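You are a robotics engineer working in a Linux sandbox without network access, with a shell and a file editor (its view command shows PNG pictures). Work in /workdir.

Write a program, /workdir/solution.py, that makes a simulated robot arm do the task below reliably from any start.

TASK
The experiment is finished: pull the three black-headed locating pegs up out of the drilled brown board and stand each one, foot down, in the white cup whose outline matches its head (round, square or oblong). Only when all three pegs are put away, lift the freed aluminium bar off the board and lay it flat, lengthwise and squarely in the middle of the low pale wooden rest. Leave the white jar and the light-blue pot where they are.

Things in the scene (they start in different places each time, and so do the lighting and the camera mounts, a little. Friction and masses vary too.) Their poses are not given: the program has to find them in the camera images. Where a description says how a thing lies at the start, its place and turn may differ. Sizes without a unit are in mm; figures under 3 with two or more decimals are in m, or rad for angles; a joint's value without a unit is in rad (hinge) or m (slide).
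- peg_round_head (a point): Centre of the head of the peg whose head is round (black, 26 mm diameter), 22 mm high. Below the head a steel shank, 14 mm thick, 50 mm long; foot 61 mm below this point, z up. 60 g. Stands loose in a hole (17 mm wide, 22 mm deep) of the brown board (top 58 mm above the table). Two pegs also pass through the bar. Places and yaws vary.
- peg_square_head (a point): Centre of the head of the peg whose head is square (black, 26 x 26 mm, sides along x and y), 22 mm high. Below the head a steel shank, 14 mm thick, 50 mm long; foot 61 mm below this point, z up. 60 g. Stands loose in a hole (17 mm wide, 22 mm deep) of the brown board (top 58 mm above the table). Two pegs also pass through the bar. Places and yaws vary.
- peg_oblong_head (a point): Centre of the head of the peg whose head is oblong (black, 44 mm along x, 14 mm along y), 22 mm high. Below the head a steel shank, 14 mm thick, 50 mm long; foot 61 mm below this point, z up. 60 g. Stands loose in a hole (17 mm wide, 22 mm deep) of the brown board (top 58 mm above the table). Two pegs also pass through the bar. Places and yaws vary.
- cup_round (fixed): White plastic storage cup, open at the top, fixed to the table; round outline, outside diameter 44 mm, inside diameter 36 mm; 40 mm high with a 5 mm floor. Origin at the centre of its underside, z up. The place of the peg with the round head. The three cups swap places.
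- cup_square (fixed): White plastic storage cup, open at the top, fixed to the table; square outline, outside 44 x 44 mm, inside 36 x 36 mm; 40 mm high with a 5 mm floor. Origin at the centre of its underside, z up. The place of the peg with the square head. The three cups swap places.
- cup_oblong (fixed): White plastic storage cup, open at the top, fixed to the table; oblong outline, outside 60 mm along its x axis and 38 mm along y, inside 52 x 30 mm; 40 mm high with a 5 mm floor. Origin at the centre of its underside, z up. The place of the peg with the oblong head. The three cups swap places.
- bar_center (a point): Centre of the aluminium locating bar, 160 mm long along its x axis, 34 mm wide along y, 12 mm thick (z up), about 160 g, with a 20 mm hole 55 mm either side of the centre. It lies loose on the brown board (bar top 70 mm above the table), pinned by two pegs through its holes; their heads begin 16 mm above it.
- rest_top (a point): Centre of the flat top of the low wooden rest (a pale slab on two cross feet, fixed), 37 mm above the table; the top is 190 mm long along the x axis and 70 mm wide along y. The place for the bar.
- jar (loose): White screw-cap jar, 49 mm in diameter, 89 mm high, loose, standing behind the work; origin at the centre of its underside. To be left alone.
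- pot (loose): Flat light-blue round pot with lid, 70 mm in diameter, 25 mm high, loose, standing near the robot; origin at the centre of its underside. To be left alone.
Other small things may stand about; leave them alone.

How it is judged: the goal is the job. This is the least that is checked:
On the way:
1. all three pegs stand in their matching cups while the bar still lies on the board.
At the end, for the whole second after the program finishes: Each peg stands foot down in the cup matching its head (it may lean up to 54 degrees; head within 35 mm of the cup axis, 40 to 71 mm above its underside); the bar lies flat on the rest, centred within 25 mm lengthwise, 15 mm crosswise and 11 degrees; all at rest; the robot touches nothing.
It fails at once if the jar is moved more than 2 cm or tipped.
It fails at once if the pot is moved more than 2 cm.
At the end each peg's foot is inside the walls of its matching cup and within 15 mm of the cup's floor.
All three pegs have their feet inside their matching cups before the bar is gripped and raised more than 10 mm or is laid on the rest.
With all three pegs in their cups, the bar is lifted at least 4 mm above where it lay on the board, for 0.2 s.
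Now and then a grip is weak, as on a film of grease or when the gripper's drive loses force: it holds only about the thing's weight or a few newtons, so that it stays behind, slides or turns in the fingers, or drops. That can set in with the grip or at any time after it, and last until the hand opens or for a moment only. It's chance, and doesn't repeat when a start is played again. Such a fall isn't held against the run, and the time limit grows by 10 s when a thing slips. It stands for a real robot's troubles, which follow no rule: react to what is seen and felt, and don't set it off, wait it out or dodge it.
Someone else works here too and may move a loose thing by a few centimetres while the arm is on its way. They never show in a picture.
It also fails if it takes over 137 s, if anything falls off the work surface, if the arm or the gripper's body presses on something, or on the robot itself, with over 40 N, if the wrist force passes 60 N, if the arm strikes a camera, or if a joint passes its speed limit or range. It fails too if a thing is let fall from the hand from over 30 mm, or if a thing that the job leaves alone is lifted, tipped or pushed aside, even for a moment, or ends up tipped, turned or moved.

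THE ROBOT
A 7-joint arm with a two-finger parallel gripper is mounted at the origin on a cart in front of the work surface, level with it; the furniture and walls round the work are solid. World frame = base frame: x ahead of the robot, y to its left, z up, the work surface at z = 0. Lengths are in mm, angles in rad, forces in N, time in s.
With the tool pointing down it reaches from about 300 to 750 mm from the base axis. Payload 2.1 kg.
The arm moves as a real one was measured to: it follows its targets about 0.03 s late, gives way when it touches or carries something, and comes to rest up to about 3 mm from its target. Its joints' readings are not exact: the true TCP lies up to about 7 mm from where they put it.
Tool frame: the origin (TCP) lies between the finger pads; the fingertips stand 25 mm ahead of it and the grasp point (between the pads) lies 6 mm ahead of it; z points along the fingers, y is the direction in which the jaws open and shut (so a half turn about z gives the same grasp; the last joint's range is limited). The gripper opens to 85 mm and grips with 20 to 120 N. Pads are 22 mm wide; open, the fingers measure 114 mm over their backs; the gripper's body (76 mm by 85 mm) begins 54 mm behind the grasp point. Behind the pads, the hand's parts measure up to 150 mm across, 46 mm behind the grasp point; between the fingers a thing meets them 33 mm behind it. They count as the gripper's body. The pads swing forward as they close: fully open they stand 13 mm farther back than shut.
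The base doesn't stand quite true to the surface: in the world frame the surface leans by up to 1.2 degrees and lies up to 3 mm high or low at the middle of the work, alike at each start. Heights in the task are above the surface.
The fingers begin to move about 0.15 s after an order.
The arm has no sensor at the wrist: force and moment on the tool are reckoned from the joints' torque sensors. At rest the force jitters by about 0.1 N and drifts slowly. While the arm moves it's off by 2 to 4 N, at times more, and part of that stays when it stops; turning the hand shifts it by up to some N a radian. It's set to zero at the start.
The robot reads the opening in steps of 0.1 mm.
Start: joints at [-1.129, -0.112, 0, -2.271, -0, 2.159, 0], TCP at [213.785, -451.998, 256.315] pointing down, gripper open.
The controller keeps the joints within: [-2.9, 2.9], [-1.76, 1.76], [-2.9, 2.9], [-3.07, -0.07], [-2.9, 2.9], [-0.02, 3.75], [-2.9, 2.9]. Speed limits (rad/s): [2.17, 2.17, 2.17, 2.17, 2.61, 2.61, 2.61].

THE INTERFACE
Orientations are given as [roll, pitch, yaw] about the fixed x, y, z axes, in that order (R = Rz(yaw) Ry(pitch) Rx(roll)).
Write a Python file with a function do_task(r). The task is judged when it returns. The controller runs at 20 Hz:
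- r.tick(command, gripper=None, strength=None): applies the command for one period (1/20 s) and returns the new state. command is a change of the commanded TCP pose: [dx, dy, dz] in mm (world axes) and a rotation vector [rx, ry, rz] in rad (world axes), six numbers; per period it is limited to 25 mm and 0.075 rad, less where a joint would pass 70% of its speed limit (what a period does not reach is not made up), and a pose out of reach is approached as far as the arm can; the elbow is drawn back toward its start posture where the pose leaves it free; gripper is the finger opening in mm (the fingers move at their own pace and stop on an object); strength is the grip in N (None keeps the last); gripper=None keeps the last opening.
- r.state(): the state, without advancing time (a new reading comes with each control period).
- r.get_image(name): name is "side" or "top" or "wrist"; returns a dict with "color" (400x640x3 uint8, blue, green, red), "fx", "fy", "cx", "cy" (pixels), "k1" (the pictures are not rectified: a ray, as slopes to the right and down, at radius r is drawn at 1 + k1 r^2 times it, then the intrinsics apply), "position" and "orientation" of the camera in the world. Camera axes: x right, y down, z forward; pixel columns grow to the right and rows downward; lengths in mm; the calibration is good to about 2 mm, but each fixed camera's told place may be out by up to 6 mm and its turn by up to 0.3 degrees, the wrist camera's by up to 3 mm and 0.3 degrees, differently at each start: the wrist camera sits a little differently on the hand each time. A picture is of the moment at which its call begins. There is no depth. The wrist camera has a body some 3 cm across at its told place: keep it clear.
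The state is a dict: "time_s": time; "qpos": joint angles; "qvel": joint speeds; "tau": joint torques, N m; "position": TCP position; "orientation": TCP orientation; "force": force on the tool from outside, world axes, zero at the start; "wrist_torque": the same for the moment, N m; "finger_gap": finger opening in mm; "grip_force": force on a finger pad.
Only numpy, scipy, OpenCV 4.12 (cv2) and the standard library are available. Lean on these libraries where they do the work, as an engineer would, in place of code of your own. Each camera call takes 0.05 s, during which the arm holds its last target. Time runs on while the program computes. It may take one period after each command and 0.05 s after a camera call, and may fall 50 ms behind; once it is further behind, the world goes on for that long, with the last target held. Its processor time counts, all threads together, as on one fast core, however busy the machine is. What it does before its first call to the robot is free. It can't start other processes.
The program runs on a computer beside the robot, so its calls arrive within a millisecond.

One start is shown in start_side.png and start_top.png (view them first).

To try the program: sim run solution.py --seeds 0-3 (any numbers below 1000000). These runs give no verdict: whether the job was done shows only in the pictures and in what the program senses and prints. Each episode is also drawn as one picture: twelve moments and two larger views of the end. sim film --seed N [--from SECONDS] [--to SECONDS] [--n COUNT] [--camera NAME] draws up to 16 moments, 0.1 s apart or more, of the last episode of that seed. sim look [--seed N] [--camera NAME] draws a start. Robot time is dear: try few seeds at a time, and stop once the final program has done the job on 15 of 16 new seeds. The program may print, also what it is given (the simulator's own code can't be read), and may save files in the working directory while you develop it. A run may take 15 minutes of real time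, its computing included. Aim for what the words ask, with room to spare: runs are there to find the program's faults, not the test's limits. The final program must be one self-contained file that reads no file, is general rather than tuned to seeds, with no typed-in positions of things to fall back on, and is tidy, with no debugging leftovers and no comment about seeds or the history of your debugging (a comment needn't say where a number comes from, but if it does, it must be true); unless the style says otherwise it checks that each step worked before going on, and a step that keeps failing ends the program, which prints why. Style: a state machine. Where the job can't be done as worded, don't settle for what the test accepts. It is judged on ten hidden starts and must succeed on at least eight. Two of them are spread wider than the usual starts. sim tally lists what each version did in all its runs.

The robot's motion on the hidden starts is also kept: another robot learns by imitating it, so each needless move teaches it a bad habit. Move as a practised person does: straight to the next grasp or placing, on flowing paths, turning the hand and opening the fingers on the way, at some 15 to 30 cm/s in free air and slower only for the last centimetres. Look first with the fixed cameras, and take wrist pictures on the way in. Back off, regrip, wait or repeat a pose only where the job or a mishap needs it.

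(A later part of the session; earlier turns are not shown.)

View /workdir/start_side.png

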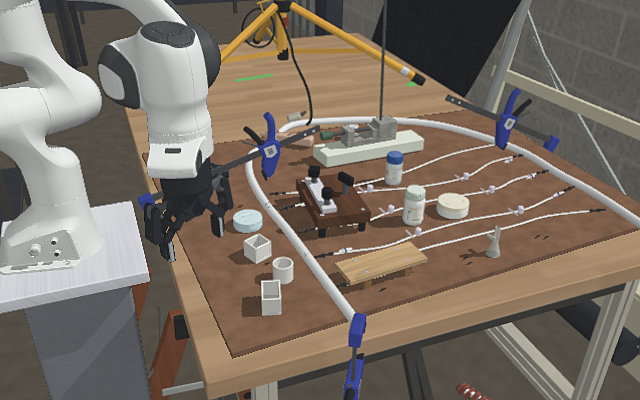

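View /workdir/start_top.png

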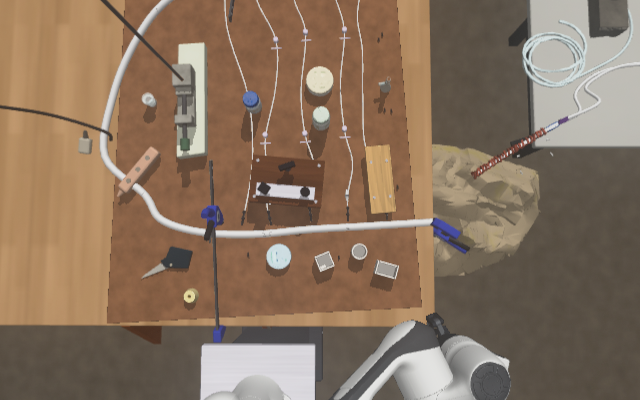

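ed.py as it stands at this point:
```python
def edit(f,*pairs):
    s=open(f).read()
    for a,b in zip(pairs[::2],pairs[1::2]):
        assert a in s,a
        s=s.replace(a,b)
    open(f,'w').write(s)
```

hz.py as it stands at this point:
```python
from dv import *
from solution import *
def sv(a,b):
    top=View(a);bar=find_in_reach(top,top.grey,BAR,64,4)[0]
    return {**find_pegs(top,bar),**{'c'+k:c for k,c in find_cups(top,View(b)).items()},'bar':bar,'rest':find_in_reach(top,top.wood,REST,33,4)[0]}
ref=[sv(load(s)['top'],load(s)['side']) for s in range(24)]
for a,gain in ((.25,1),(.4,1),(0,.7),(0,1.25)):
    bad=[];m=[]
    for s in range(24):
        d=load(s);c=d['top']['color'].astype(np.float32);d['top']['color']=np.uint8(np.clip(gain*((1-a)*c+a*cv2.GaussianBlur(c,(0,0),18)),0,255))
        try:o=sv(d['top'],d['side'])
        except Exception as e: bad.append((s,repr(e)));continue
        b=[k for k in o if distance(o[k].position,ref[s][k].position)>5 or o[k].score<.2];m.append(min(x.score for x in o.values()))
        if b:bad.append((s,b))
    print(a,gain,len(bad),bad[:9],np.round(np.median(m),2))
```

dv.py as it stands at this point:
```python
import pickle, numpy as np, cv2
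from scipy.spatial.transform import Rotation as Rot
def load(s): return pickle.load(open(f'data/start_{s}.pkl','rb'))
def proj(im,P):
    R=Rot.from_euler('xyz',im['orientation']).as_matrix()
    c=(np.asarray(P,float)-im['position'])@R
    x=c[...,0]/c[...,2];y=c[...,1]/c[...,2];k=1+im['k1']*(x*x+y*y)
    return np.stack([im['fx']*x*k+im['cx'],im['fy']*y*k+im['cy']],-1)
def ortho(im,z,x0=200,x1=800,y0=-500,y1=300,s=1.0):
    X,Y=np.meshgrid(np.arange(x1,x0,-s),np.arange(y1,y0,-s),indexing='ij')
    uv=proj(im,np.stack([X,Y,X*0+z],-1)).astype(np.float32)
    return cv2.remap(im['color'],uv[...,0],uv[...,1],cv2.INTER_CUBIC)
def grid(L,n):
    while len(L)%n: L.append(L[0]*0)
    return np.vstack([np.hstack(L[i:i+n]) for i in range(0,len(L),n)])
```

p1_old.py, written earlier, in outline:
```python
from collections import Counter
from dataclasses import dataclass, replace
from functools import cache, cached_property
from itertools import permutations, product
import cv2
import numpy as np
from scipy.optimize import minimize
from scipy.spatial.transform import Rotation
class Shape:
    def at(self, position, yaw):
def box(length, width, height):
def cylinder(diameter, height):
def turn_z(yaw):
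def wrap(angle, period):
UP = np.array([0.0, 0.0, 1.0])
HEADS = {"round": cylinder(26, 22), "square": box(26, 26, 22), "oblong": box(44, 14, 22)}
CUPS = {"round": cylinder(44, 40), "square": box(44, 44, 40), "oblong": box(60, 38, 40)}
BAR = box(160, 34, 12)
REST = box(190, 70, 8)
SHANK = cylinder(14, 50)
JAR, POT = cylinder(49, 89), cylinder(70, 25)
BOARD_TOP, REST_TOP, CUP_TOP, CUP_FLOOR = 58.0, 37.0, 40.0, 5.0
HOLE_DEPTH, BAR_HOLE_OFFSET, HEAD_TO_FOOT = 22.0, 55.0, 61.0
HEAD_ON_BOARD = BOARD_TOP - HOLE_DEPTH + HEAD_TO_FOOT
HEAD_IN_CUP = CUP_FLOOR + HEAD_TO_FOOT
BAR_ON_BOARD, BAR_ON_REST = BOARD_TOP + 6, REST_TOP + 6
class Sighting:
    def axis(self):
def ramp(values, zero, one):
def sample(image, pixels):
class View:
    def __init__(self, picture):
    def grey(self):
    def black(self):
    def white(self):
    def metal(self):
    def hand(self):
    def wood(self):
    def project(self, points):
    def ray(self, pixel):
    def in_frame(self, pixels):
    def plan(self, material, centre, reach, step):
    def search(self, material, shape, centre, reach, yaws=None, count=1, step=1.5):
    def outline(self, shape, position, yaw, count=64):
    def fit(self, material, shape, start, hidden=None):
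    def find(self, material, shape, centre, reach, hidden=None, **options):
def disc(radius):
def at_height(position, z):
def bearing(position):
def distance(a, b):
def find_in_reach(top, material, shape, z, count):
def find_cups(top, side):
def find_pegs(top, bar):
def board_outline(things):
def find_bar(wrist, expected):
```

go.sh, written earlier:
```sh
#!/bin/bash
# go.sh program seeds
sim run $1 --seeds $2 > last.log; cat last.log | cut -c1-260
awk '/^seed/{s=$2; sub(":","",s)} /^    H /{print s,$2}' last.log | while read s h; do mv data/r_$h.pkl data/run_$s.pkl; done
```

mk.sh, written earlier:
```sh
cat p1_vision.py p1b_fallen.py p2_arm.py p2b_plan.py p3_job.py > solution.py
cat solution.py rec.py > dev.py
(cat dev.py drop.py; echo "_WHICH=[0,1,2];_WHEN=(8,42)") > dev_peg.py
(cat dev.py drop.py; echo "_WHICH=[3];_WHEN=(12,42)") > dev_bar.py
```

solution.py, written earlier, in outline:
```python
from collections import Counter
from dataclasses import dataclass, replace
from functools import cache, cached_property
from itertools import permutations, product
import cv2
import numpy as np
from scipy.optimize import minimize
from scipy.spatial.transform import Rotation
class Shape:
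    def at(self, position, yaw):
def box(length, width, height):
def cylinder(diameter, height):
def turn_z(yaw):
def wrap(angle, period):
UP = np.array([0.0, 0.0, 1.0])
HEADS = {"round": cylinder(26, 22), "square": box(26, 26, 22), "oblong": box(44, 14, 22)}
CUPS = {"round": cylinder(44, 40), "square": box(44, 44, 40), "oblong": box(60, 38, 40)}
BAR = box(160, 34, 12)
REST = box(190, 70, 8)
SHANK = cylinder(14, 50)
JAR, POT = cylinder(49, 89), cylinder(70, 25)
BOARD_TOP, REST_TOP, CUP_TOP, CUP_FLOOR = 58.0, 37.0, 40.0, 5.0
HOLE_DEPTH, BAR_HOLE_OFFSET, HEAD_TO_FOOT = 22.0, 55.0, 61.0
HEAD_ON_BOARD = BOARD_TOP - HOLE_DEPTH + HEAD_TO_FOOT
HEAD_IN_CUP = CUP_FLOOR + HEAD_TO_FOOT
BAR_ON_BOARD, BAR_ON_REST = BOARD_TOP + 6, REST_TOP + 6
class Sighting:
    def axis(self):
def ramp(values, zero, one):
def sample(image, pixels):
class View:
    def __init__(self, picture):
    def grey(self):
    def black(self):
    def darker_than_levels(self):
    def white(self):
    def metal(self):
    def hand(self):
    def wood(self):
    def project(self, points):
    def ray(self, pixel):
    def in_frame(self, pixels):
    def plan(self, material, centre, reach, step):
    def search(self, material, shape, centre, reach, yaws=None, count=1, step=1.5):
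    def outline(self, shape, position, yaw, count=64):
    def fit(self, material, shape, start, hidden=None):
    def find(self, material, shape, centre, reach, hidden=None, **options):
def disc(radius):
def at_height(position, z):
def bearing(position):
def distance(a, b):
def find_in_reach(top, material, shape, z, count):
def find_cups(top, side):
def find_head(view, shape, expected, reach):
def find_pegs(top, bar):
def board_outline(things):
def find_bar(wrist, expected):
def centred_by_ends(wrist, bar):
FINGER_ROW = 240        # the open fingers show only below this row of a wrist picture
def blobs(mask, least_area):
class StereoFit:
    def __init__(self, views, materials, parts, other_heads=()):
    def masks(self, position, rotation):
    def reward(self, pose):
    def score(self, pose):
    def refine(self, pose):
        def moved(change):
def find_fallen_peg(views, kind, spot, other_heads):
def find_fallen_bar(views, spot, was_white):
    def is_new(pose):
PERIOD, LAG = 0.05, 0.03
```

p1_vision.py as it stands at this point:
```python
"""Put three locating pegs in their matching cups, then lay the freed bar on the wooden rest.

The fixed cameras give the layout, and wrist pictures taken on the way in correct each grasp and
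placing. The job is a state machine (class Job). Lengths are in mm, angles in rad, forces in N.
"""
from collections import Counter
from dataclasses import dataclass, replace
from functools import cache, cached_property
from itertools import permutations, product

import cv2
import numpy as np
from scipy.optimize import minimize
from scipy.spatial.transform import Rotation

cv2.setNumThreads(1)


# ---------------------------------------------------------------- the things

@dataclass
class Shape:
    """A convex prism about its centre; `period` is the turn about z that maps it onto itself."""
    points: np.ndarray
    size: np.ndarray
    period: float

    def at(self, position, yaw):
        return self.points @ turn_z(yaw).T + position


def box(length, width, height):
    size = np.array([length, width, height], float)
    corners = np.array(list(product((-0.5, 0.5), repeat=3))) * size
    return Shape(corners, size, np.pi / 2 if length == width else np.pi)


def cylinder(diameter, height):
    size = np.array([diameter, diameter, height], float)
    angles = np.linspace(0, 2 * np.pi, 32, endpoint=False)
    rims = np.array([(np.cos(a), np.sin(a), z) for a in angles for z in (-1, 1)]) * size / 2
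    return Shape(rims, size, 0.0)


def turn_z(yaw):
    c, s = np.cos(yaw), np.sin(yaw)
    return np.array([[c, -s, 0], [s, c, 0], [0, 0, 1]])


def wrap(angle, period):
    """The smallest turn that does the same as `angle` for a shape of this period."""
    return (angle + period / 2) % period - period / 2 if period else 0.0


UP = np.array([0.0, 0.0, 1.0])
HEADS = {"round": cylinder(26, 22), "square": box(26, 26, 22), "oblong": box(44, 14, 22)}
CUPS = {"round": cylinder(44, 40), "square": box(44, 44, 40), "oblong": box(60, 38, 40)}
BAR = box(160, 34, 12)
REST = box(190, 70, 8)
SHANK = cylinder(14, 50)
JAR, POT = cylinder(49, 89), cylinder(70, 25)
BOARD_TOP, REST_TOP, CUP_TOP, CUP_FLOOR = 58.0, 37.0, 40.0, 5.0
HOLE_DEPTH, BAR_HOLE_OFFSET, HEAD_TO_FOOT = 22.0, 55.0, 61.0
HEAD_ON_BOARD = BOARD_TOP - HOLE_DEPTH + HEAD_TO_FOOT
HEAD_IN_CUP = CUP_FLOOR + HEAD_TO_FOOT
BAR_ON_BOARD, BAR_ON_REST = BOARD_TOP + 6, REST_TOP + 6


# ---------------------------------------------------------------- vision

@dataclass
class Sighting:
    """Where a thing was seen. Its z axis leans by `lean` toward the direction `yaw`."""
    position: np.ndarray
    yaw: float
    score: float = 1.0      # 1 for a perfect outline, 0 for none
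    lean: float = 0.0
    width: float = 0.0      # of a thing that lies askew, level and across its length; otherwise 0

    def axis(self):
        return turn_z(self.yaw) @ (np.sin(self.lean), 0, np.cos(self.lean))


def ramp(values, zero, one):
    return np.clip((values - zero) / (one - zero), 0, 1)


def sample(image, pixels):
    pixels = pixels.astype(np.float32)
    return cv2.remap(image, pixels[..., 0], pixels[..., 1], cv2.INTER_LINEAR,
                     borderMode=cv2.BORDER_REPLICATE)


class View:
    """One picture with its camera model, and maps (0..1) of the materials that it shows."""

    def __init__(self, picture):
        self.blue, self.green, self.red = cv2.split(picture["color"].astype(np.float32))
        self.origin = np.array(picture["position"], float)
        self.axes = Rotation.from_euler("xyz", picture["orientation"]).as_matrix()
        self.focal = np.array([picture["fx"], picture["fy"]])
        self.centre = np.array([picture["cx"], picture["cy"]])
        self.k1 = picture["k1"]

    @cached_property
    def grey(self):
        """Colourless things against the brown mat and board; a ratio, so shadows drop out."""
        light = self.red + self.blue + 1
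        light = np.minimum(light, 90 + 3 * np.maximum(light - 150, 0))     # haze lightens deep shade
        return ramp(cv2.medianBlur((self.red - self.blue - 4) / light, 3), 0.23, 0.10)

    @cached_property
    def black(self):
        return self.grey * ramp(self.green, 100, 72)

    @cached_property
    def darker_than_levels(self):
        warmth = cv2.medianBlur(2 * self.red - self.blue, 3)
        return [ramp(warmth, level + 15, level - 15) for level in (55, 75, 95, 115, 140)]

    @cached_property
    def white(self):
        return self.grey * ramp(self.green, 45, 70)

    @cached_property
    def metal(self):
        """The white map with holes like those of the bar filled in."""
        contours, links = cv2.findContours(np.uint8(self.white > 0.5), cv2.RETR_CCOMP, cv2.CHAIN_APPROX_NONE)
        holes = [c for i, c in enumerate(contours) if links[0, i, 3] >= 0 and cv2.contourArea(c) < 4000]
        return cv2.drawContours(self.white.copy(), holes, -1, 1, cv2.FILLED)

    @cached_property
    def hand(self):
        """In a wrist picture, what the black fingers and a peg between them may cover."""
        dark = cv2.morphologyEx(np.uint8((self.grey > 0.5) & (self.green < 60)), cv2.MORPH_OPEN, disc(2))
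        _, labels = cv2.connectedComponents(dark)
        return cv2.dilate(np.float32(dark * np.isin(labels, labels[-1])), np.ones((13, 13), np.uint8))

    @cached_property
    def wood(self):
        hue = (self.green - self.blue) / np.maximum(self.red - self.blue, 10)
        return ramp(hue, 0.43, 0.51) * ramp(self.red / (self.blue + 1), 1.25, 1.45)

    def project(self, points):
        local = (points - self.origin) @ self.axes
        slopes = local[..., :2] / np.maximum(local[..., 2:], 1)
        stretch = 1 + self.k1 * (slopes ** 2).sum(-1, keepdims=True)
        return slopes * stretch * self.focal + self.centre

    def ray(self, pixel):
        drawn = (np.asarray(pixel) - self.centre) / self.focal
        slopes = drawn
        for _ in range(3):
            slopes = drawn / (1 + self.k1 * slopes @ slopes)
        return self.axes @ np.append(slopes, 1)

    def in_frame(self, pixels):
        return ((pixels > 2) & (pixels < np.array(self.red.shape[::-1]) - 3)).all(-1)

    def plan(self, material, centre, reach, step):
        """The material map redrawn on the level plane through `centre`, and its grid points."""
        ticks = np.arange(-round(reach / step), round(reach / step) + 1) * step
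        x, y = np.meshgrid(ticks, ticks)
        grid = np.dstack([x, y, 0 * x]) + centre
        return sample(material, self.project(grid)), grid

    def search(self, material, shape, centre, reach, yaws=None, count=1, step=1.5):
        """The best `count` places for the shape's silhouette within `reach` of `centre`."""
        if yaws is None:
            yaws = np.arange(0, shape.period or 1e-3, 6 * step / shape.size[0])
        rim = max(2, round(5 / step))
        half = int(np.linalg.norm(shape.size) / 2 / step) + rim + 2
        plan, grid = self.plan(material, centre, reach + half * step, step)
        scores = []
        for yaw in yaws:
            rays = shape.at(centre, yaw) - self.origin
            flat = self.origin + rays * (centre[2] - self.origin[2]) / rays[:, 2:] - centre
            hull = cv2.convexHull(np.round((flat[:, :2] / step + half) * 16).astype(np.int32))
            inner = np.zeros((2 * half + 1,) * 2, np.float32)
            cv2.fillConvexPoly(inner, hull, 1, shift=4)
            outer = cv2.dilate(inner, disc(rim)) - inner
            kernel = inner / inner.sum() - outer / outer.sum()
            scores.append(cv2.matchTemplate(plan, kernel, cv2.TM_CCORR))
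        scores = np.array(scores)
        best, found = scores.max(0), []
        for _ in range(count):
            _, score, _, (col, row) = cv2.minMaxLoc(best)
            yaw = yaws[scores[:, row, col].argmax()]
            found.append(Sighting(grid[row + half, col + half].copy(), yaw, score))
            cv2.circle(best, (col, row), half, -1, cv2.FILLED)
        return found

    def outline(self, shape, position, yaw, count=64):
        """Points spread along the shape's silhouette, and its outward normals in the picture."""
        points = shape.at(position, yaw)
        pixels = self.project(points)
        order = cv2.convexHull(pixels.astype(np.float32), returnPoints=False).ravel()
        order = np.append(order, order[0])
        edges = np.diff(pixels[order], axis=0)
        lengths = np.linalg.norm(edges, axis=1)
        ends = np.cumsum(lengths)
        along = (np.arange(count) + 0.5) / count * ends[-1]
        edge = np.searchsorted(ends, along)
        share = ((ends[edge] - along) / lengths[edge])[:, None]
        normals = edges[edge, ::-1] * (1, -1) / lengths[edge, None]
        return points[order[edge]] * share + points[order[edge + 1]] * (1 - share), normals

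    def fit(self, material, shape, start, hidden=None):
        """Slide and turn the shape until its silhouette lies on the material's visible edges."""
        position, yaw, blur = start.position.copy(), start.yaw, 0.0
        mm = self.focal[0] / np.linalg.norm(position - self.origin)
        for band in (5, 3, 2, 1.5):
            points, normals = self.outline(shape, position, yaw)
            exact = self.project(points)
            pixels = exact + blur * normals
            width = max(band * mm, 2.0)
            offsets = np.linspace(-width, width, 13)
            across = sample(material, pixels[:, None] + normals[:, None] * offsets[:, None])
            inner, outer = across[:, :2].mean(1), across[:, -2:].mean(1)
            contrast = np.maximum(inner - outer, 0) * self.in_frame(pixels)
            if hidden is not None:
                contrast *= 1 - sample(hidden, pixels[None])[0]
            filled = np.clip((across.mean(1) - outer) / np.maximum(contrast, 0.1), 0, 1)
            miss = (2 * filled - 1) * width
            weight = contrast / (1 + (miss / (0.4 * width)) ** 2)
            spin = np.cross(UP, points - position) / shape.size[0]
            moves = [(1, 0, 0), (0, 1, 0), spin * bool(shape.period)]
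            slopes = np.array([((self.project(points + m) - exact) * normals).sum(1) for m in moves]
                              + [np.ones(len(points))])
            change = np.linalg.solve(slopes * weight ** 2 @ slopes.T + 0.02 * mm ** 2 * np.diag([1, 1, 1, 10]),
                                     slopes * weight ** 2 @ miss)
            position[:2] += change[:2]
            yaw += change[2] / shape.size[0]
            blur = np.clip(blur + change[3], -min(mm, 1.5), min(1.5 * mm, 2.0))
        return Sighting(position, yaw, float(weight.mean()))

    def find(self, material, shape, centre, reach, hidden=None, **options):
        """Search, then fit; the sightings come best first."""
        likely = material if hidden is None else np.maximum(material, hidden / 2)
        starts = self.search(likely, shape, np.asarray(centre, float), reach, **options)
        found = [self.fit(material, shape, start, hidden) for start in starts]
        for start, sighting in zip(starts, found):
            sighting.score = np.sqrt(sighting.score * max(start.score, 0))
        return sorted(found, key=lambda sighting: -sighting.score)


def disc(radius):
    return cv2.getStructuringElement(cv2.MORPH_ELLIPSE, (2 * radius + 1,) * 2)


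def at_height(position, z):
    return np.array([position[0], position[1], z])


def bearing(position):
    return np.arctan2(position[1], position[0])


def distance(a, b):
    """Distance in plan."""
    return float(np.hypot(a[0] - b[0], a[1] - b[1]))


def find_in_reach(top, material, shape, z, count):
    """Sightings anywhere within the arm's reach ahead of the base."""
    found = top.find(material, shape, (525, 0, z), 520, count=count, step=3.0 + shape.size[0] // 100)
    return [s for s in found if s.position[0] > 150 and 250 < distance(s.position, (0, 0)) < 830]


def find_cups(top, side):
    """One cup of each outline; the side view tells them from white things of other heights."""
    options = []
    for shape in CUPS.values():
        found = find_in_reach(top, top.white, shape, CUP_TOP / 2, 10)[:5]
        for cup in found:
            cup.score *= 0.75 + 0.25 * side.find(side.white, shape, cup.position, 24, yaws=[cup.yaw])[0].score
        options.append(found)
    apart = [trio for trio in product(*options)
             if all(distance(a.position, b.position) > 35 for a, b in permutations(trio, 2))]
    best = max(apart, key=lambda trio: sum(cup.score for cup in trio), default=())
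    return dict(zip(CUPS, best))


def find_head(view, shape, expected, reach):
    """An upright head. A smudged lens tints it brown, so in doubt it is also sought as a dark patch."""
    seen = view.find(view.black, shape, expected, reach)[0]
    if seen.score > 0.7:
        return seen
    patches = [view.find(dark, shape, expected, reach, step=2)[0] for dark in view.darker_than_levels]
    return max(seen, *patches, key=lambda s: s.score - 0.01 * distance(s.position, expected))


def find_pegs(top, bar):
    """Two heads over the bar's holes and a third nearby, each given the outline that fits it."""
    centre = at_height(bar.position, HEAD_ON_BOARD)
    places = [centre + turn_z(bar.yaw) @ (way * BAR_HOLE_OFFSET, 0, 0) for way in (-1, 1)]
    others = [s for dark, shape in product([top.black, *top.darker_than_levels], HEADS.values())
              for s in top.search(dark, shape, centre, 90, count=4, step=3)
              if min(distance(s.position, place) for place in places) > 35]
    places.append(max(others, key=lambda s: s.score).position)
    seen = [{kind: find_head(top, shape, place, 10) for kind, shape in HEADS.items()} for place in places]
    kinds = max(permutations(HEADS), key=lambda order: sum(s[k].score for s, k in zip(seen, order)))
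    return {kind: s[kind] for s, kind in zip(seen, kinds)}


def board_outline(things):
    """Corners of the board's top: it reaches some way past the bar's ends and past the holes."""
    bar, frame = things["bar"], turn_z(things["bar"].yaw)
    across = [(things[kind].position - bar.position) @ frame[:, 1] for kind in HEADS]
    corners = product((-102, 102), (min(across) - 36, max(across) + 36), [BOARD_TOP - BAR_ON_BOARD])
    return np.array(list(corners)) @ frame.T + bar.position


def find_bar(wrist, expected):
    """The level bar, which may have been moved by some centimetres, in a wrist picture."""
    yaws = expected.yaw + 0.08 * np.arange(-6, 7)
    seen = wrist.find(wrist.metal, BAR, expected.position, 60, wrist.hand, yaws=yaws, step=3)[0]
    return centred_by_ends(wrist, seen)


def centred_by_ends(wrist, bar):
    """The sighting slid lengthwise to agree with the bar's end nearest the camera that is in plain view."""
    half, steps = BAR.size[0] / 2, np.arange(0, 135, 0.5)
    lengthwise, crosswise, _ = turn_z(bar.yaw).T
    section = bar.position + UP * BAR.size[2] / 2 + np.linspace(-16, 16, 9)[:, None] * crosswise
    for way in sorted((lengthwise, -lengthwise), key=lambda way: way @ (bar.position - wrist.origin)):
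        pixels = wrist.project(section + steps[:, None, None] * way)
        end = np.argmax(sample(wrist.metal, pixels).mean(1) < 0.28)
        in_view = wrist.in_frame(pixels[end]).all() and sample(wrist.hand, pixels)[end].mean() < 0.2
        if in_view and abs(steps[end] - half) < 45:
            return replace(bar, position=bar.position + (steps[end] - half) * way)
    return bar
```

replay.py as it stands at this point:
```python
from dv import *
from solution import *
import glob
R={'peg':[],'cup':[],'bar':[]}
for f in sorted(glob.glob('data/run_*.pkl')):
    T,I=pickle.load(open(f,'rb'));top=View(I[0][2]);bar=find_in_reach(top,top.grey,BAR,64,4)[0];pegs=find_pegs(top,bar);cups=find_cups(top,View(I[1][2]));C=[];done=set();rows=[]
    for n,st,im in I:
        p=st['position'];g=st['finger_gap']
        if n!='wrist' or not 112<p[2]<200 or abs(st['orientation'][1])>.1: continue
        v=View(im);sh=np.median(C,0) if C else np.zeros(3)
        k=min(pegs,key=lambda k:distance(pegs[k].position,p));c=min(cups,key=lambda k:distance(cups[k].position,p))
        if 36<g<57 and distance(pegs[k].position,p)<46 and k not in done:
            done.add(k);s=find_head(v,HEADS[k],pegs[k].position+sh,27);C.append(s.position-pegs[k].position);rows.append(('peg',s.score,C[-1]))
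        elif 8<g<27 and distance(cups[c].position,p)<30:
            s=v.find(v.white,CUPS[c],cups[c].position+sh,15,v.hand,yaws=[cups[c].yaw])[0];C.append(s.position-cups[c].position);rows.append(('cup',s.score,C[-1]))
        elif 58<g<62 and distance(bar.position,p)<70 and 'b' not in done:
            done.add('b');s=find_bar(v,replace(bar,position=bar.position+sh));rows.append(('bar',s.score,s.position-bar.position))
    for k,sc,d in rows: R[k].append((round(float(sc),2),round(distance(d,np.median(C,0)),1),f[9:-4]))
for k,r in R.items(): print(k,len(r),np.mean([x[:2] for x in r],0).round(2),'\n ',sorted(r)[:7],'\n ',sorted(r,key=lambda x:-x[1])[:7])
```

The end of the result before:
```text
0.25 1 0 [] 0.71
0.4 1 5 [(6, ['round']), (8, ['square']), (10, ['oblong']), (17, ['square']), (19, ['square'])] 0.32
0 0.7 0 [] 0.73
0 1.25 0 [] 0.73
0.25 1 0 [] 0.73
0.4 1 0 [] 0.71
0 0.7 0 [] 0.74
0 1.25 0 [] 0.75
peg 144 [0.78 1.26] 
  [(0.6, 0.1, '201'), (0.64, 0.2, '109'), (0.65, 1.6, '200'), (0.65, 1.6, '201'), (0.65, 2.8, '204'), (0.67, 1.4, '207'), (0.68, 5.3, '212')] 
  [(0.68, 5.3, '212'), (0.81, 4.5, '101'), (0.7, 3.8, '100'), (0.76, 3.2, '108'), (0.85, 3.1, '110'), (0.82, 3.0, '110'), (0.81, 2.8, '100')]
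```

```bash
cd /workdir; python3 - <<'E'
from ed import edit
s=open('p1_vision.py').read()
a=s.index("    others = [s for dark");b=s.index("    seen = [{kind: find_head")
s=s[:a]+'''    others = []
    for dark in (top.black, *top.darker_than_levels):
        others += [s for shape in HEADS.values() for s in top.search(dark, shape, centre, 100, count=4, step=2)
                   if min(distance(s.position, place) for place in places) > 35]
        if max(s.score for s in others) > 0.6:
            break
    places.append(max(others, key=lambda s: s.score).position)
'''+s[b:]
open('p1_vision.py','w').write(s)
E
sh mk.sh; python3 hz.py; python3 - <<'E'
from dv import *
from solution import *
import p1_old as O,glob
D=[load(s)['top'] for s in range(12,24)]+[pickle.load(open(f,'rb'))[1][0][2] for f in glob.glob('data/run_*')]
d=[];mg=[]
for im in D:
    t=View(im);bar=find_in_reach(t,t.grey,BAR,64,4)[0];p=find_pegs(t,bar);o=O.find_pegs(O.View(im),bar)
    d.append(max(distance(p[k].position,o[k].position) for k in p))
    M=np.array([[find_head(t,HEADS[k],p[j].position,10).score for k in HEADS] for j in HEADS]);mg.append(np.trace(M)-sorted(M[range(3),q].sum() for q in permutations(range(3)))[-2])
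print(len(D),max(d),np.sort(mg)[:8].round(2))
E
sed -i 's/_WHEN=(12,42)/_WHEN=(17,28)/' dev_bar.py; ./go.sh dev_bar.py 307; ./go.sh dev.py 301,305
```

```text
0.25 1 0 [] 0.74
0.4 1 0 [] 0.71
0 0.7 0 [] 0.74
0 1.25 0 [] 0.75
61 1.647450353747425 [0.08 0.1  0.13 0.14 0.14 0.14 0.15 0.15]
seed 307: ran (54.7 s, 3.9 s of it while the program computed)
  peaks (forces smoothed over 0.04 s; joint_speed as a share of its limit): {'wrist_N': 16.74, 'joint_speed': 0.6}
    DROP plan (3, 23)
    24.8 s, bar, lay_bar: it slipped out of the fingers
       27.4 after search bar [ 655.28 -212.99  230.     -0.13    0.  ] Sighting(position=([ 621.92, -281.83,   24.56]), yaw=(0.18), score=0.79, lean=(-0.01), width=(12.65))
       29.6 after reach_fallen bar [ 622.59 -280.38  131.91    0.18   -0.01] Grasp(pose=([ 621.88, -281.83,   50.56,    0.18,   -0.01]), width=(12.65), opening=(36.65), lean=(-0.01), low=False, direct=True)
       31.2 after take bar [ 621.88 -281.83   50.56    0.18   -0.01] 10.38 [-0.3  0.  19. ]
       38.0 after search bar [ 555.03 -133.12  230.     -1.33    0.  ] Sighting(position=([590.04, -91.77,  79.33]), yaw=(1.81), score=0.94, lean=(0.00), width=(12.18))
       40.0 after reach_fallen bar [588.82 -93.22 142.76  -1.33  -0.  ] Grasp(pose=([590.04, -91.77, 105.33,  -1.33,  -0.  ]), width=(12.18), opening=(36.18), lean=(-0.00), low=False, direct=True)
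       41.2 after take bar [590.04 -91.77 105.33  -1.33  -0.  ] 10.6 [-0.05  0.   19.  ]
       46.2 after search bar [ 555.03 -133.12  230.     -1.33    0.  ] Sighting(position=([611.01, -83.43,  68.09]), yaw=(1.81), score=0.95, lean=(0.00), width=(34.82))
       48.4 after reach_fallen bar [609.95 -84.34 120.49  -1.33  -0.01] Grasp(pose=([611.  , -83.41,  85.  ,  -1.33,  -0.01]), width=(34.82), opening=(58.82), lean=(-0.00), low=True, direct=True)
       49.7 after take bar [611.   -83.41  86.59  -1.33  -0.01] 32.43 [-0.11 -0.   19.  ]
       52.2 after lay_bar bar [ 629.64 -347.59   66.49   -0.12    0.  ]
    The bar lies -1.6 mm along, -1.9 mm across and -0.6 degrees off the middle.
       53.2 after check_bar bar [ 629.53 -347.58  158.     -0.12    0.  ]
    0.84/9 0.64/3 0.86/2 0.69/2 0.82/2 0.61/2 0.88/3 0.84/3
    Done: the pegs stand in their cups and the bar lies on the rest.
seed 307 drawn, picture: /workdir/pics/film_92_307.png
1 run
seed 301: ran (25.8 s, 0.3 s of it while the program computed)
  peaks (forces smoothed over 0.04 s; joint_speed as a share of its limit): {'wrist_N': 9.88, 'joint_speed': 0.6}
    The bar lies 0.0 mm along, 0.8 mm across and -0.4 degrees off the middle.
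    0.66/7 0.00/24 0.13/7 0.60/7 0.74/7 0.62/8 0.77/1 0.77/1 0.73/0 0.06/1 0.00/12 0.07/1 0.51/0 0.78/0 0.72/0 0.79/0 0.60/1 0.79/2
    Done: the pegs stand in their cups and the bar lies on the rest.
seed 305: ran (32.27 s, 0.27 s of it while the program computed)
  peaks (forces smoothed over 0.04 s; joint_speed as a share of its limit): {'wrist_N': 12.66, 'joint_speed': 0.59}
    9.6 s, round, stand_peg: the grip went weak
       11.4 after take round [574.35 -28.33 106.    -1.07   0.  ] 24.38 [ 0. -0.  9.]
       15.2 after stand_peg round [ 356.   -416.66   73.54   -1.07    0.  ]
       17.7 after reach square [636.37 -88.74 158.38  -1.14   0.  ]
       18.6 after take square [640.66 -81.83 106.    -1.12   0.  ] 25.33 [ 0. -0.  9.]
       18.9 after stand_peg square [640.66 -81.83 117.24  -1.12   0.  ]
    18.9 s, square, stand_peg: the grip went weak
       20.7 after take square [640.66 -81.83 106.    -1.12   0.  ] 25.22 [ 0. -0.  9.]
       23.9 after stand_peg square [ 390.96 -189.13   65.45   -1.12    0.  ]
       25.4 after reach bar [572.21 -86.34 147.75  -1.52   0.  ]
       26.8 after take bar [576.31 -82.28  86.4   -1.53   0.  ] 32.54 [-0.5 -0.  19. ]
       29.8 after lay_bar bar [ 615.91 -331.98   64.51    0.09    0.  ]
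    The bar lies -0.2 mm along, 1.4 mm across and -0.8 degrees off the middle.
       30.8 after check_bar bar [ 615.41 -332.03  158.      0.09    0.  ]
    0.74/9 0.72/1 0.85/2 0.73/1 0.74/2 0.79/0 0.88/1 0.86/1
    Done: the pegs stand in their cups and the bar lies on the rest.
seed 301 drawn, picture: /workdir/pics/film_94_301.png
seed 305 drawn, picture: /workdir/pics/film_94_305.png
2 run
```

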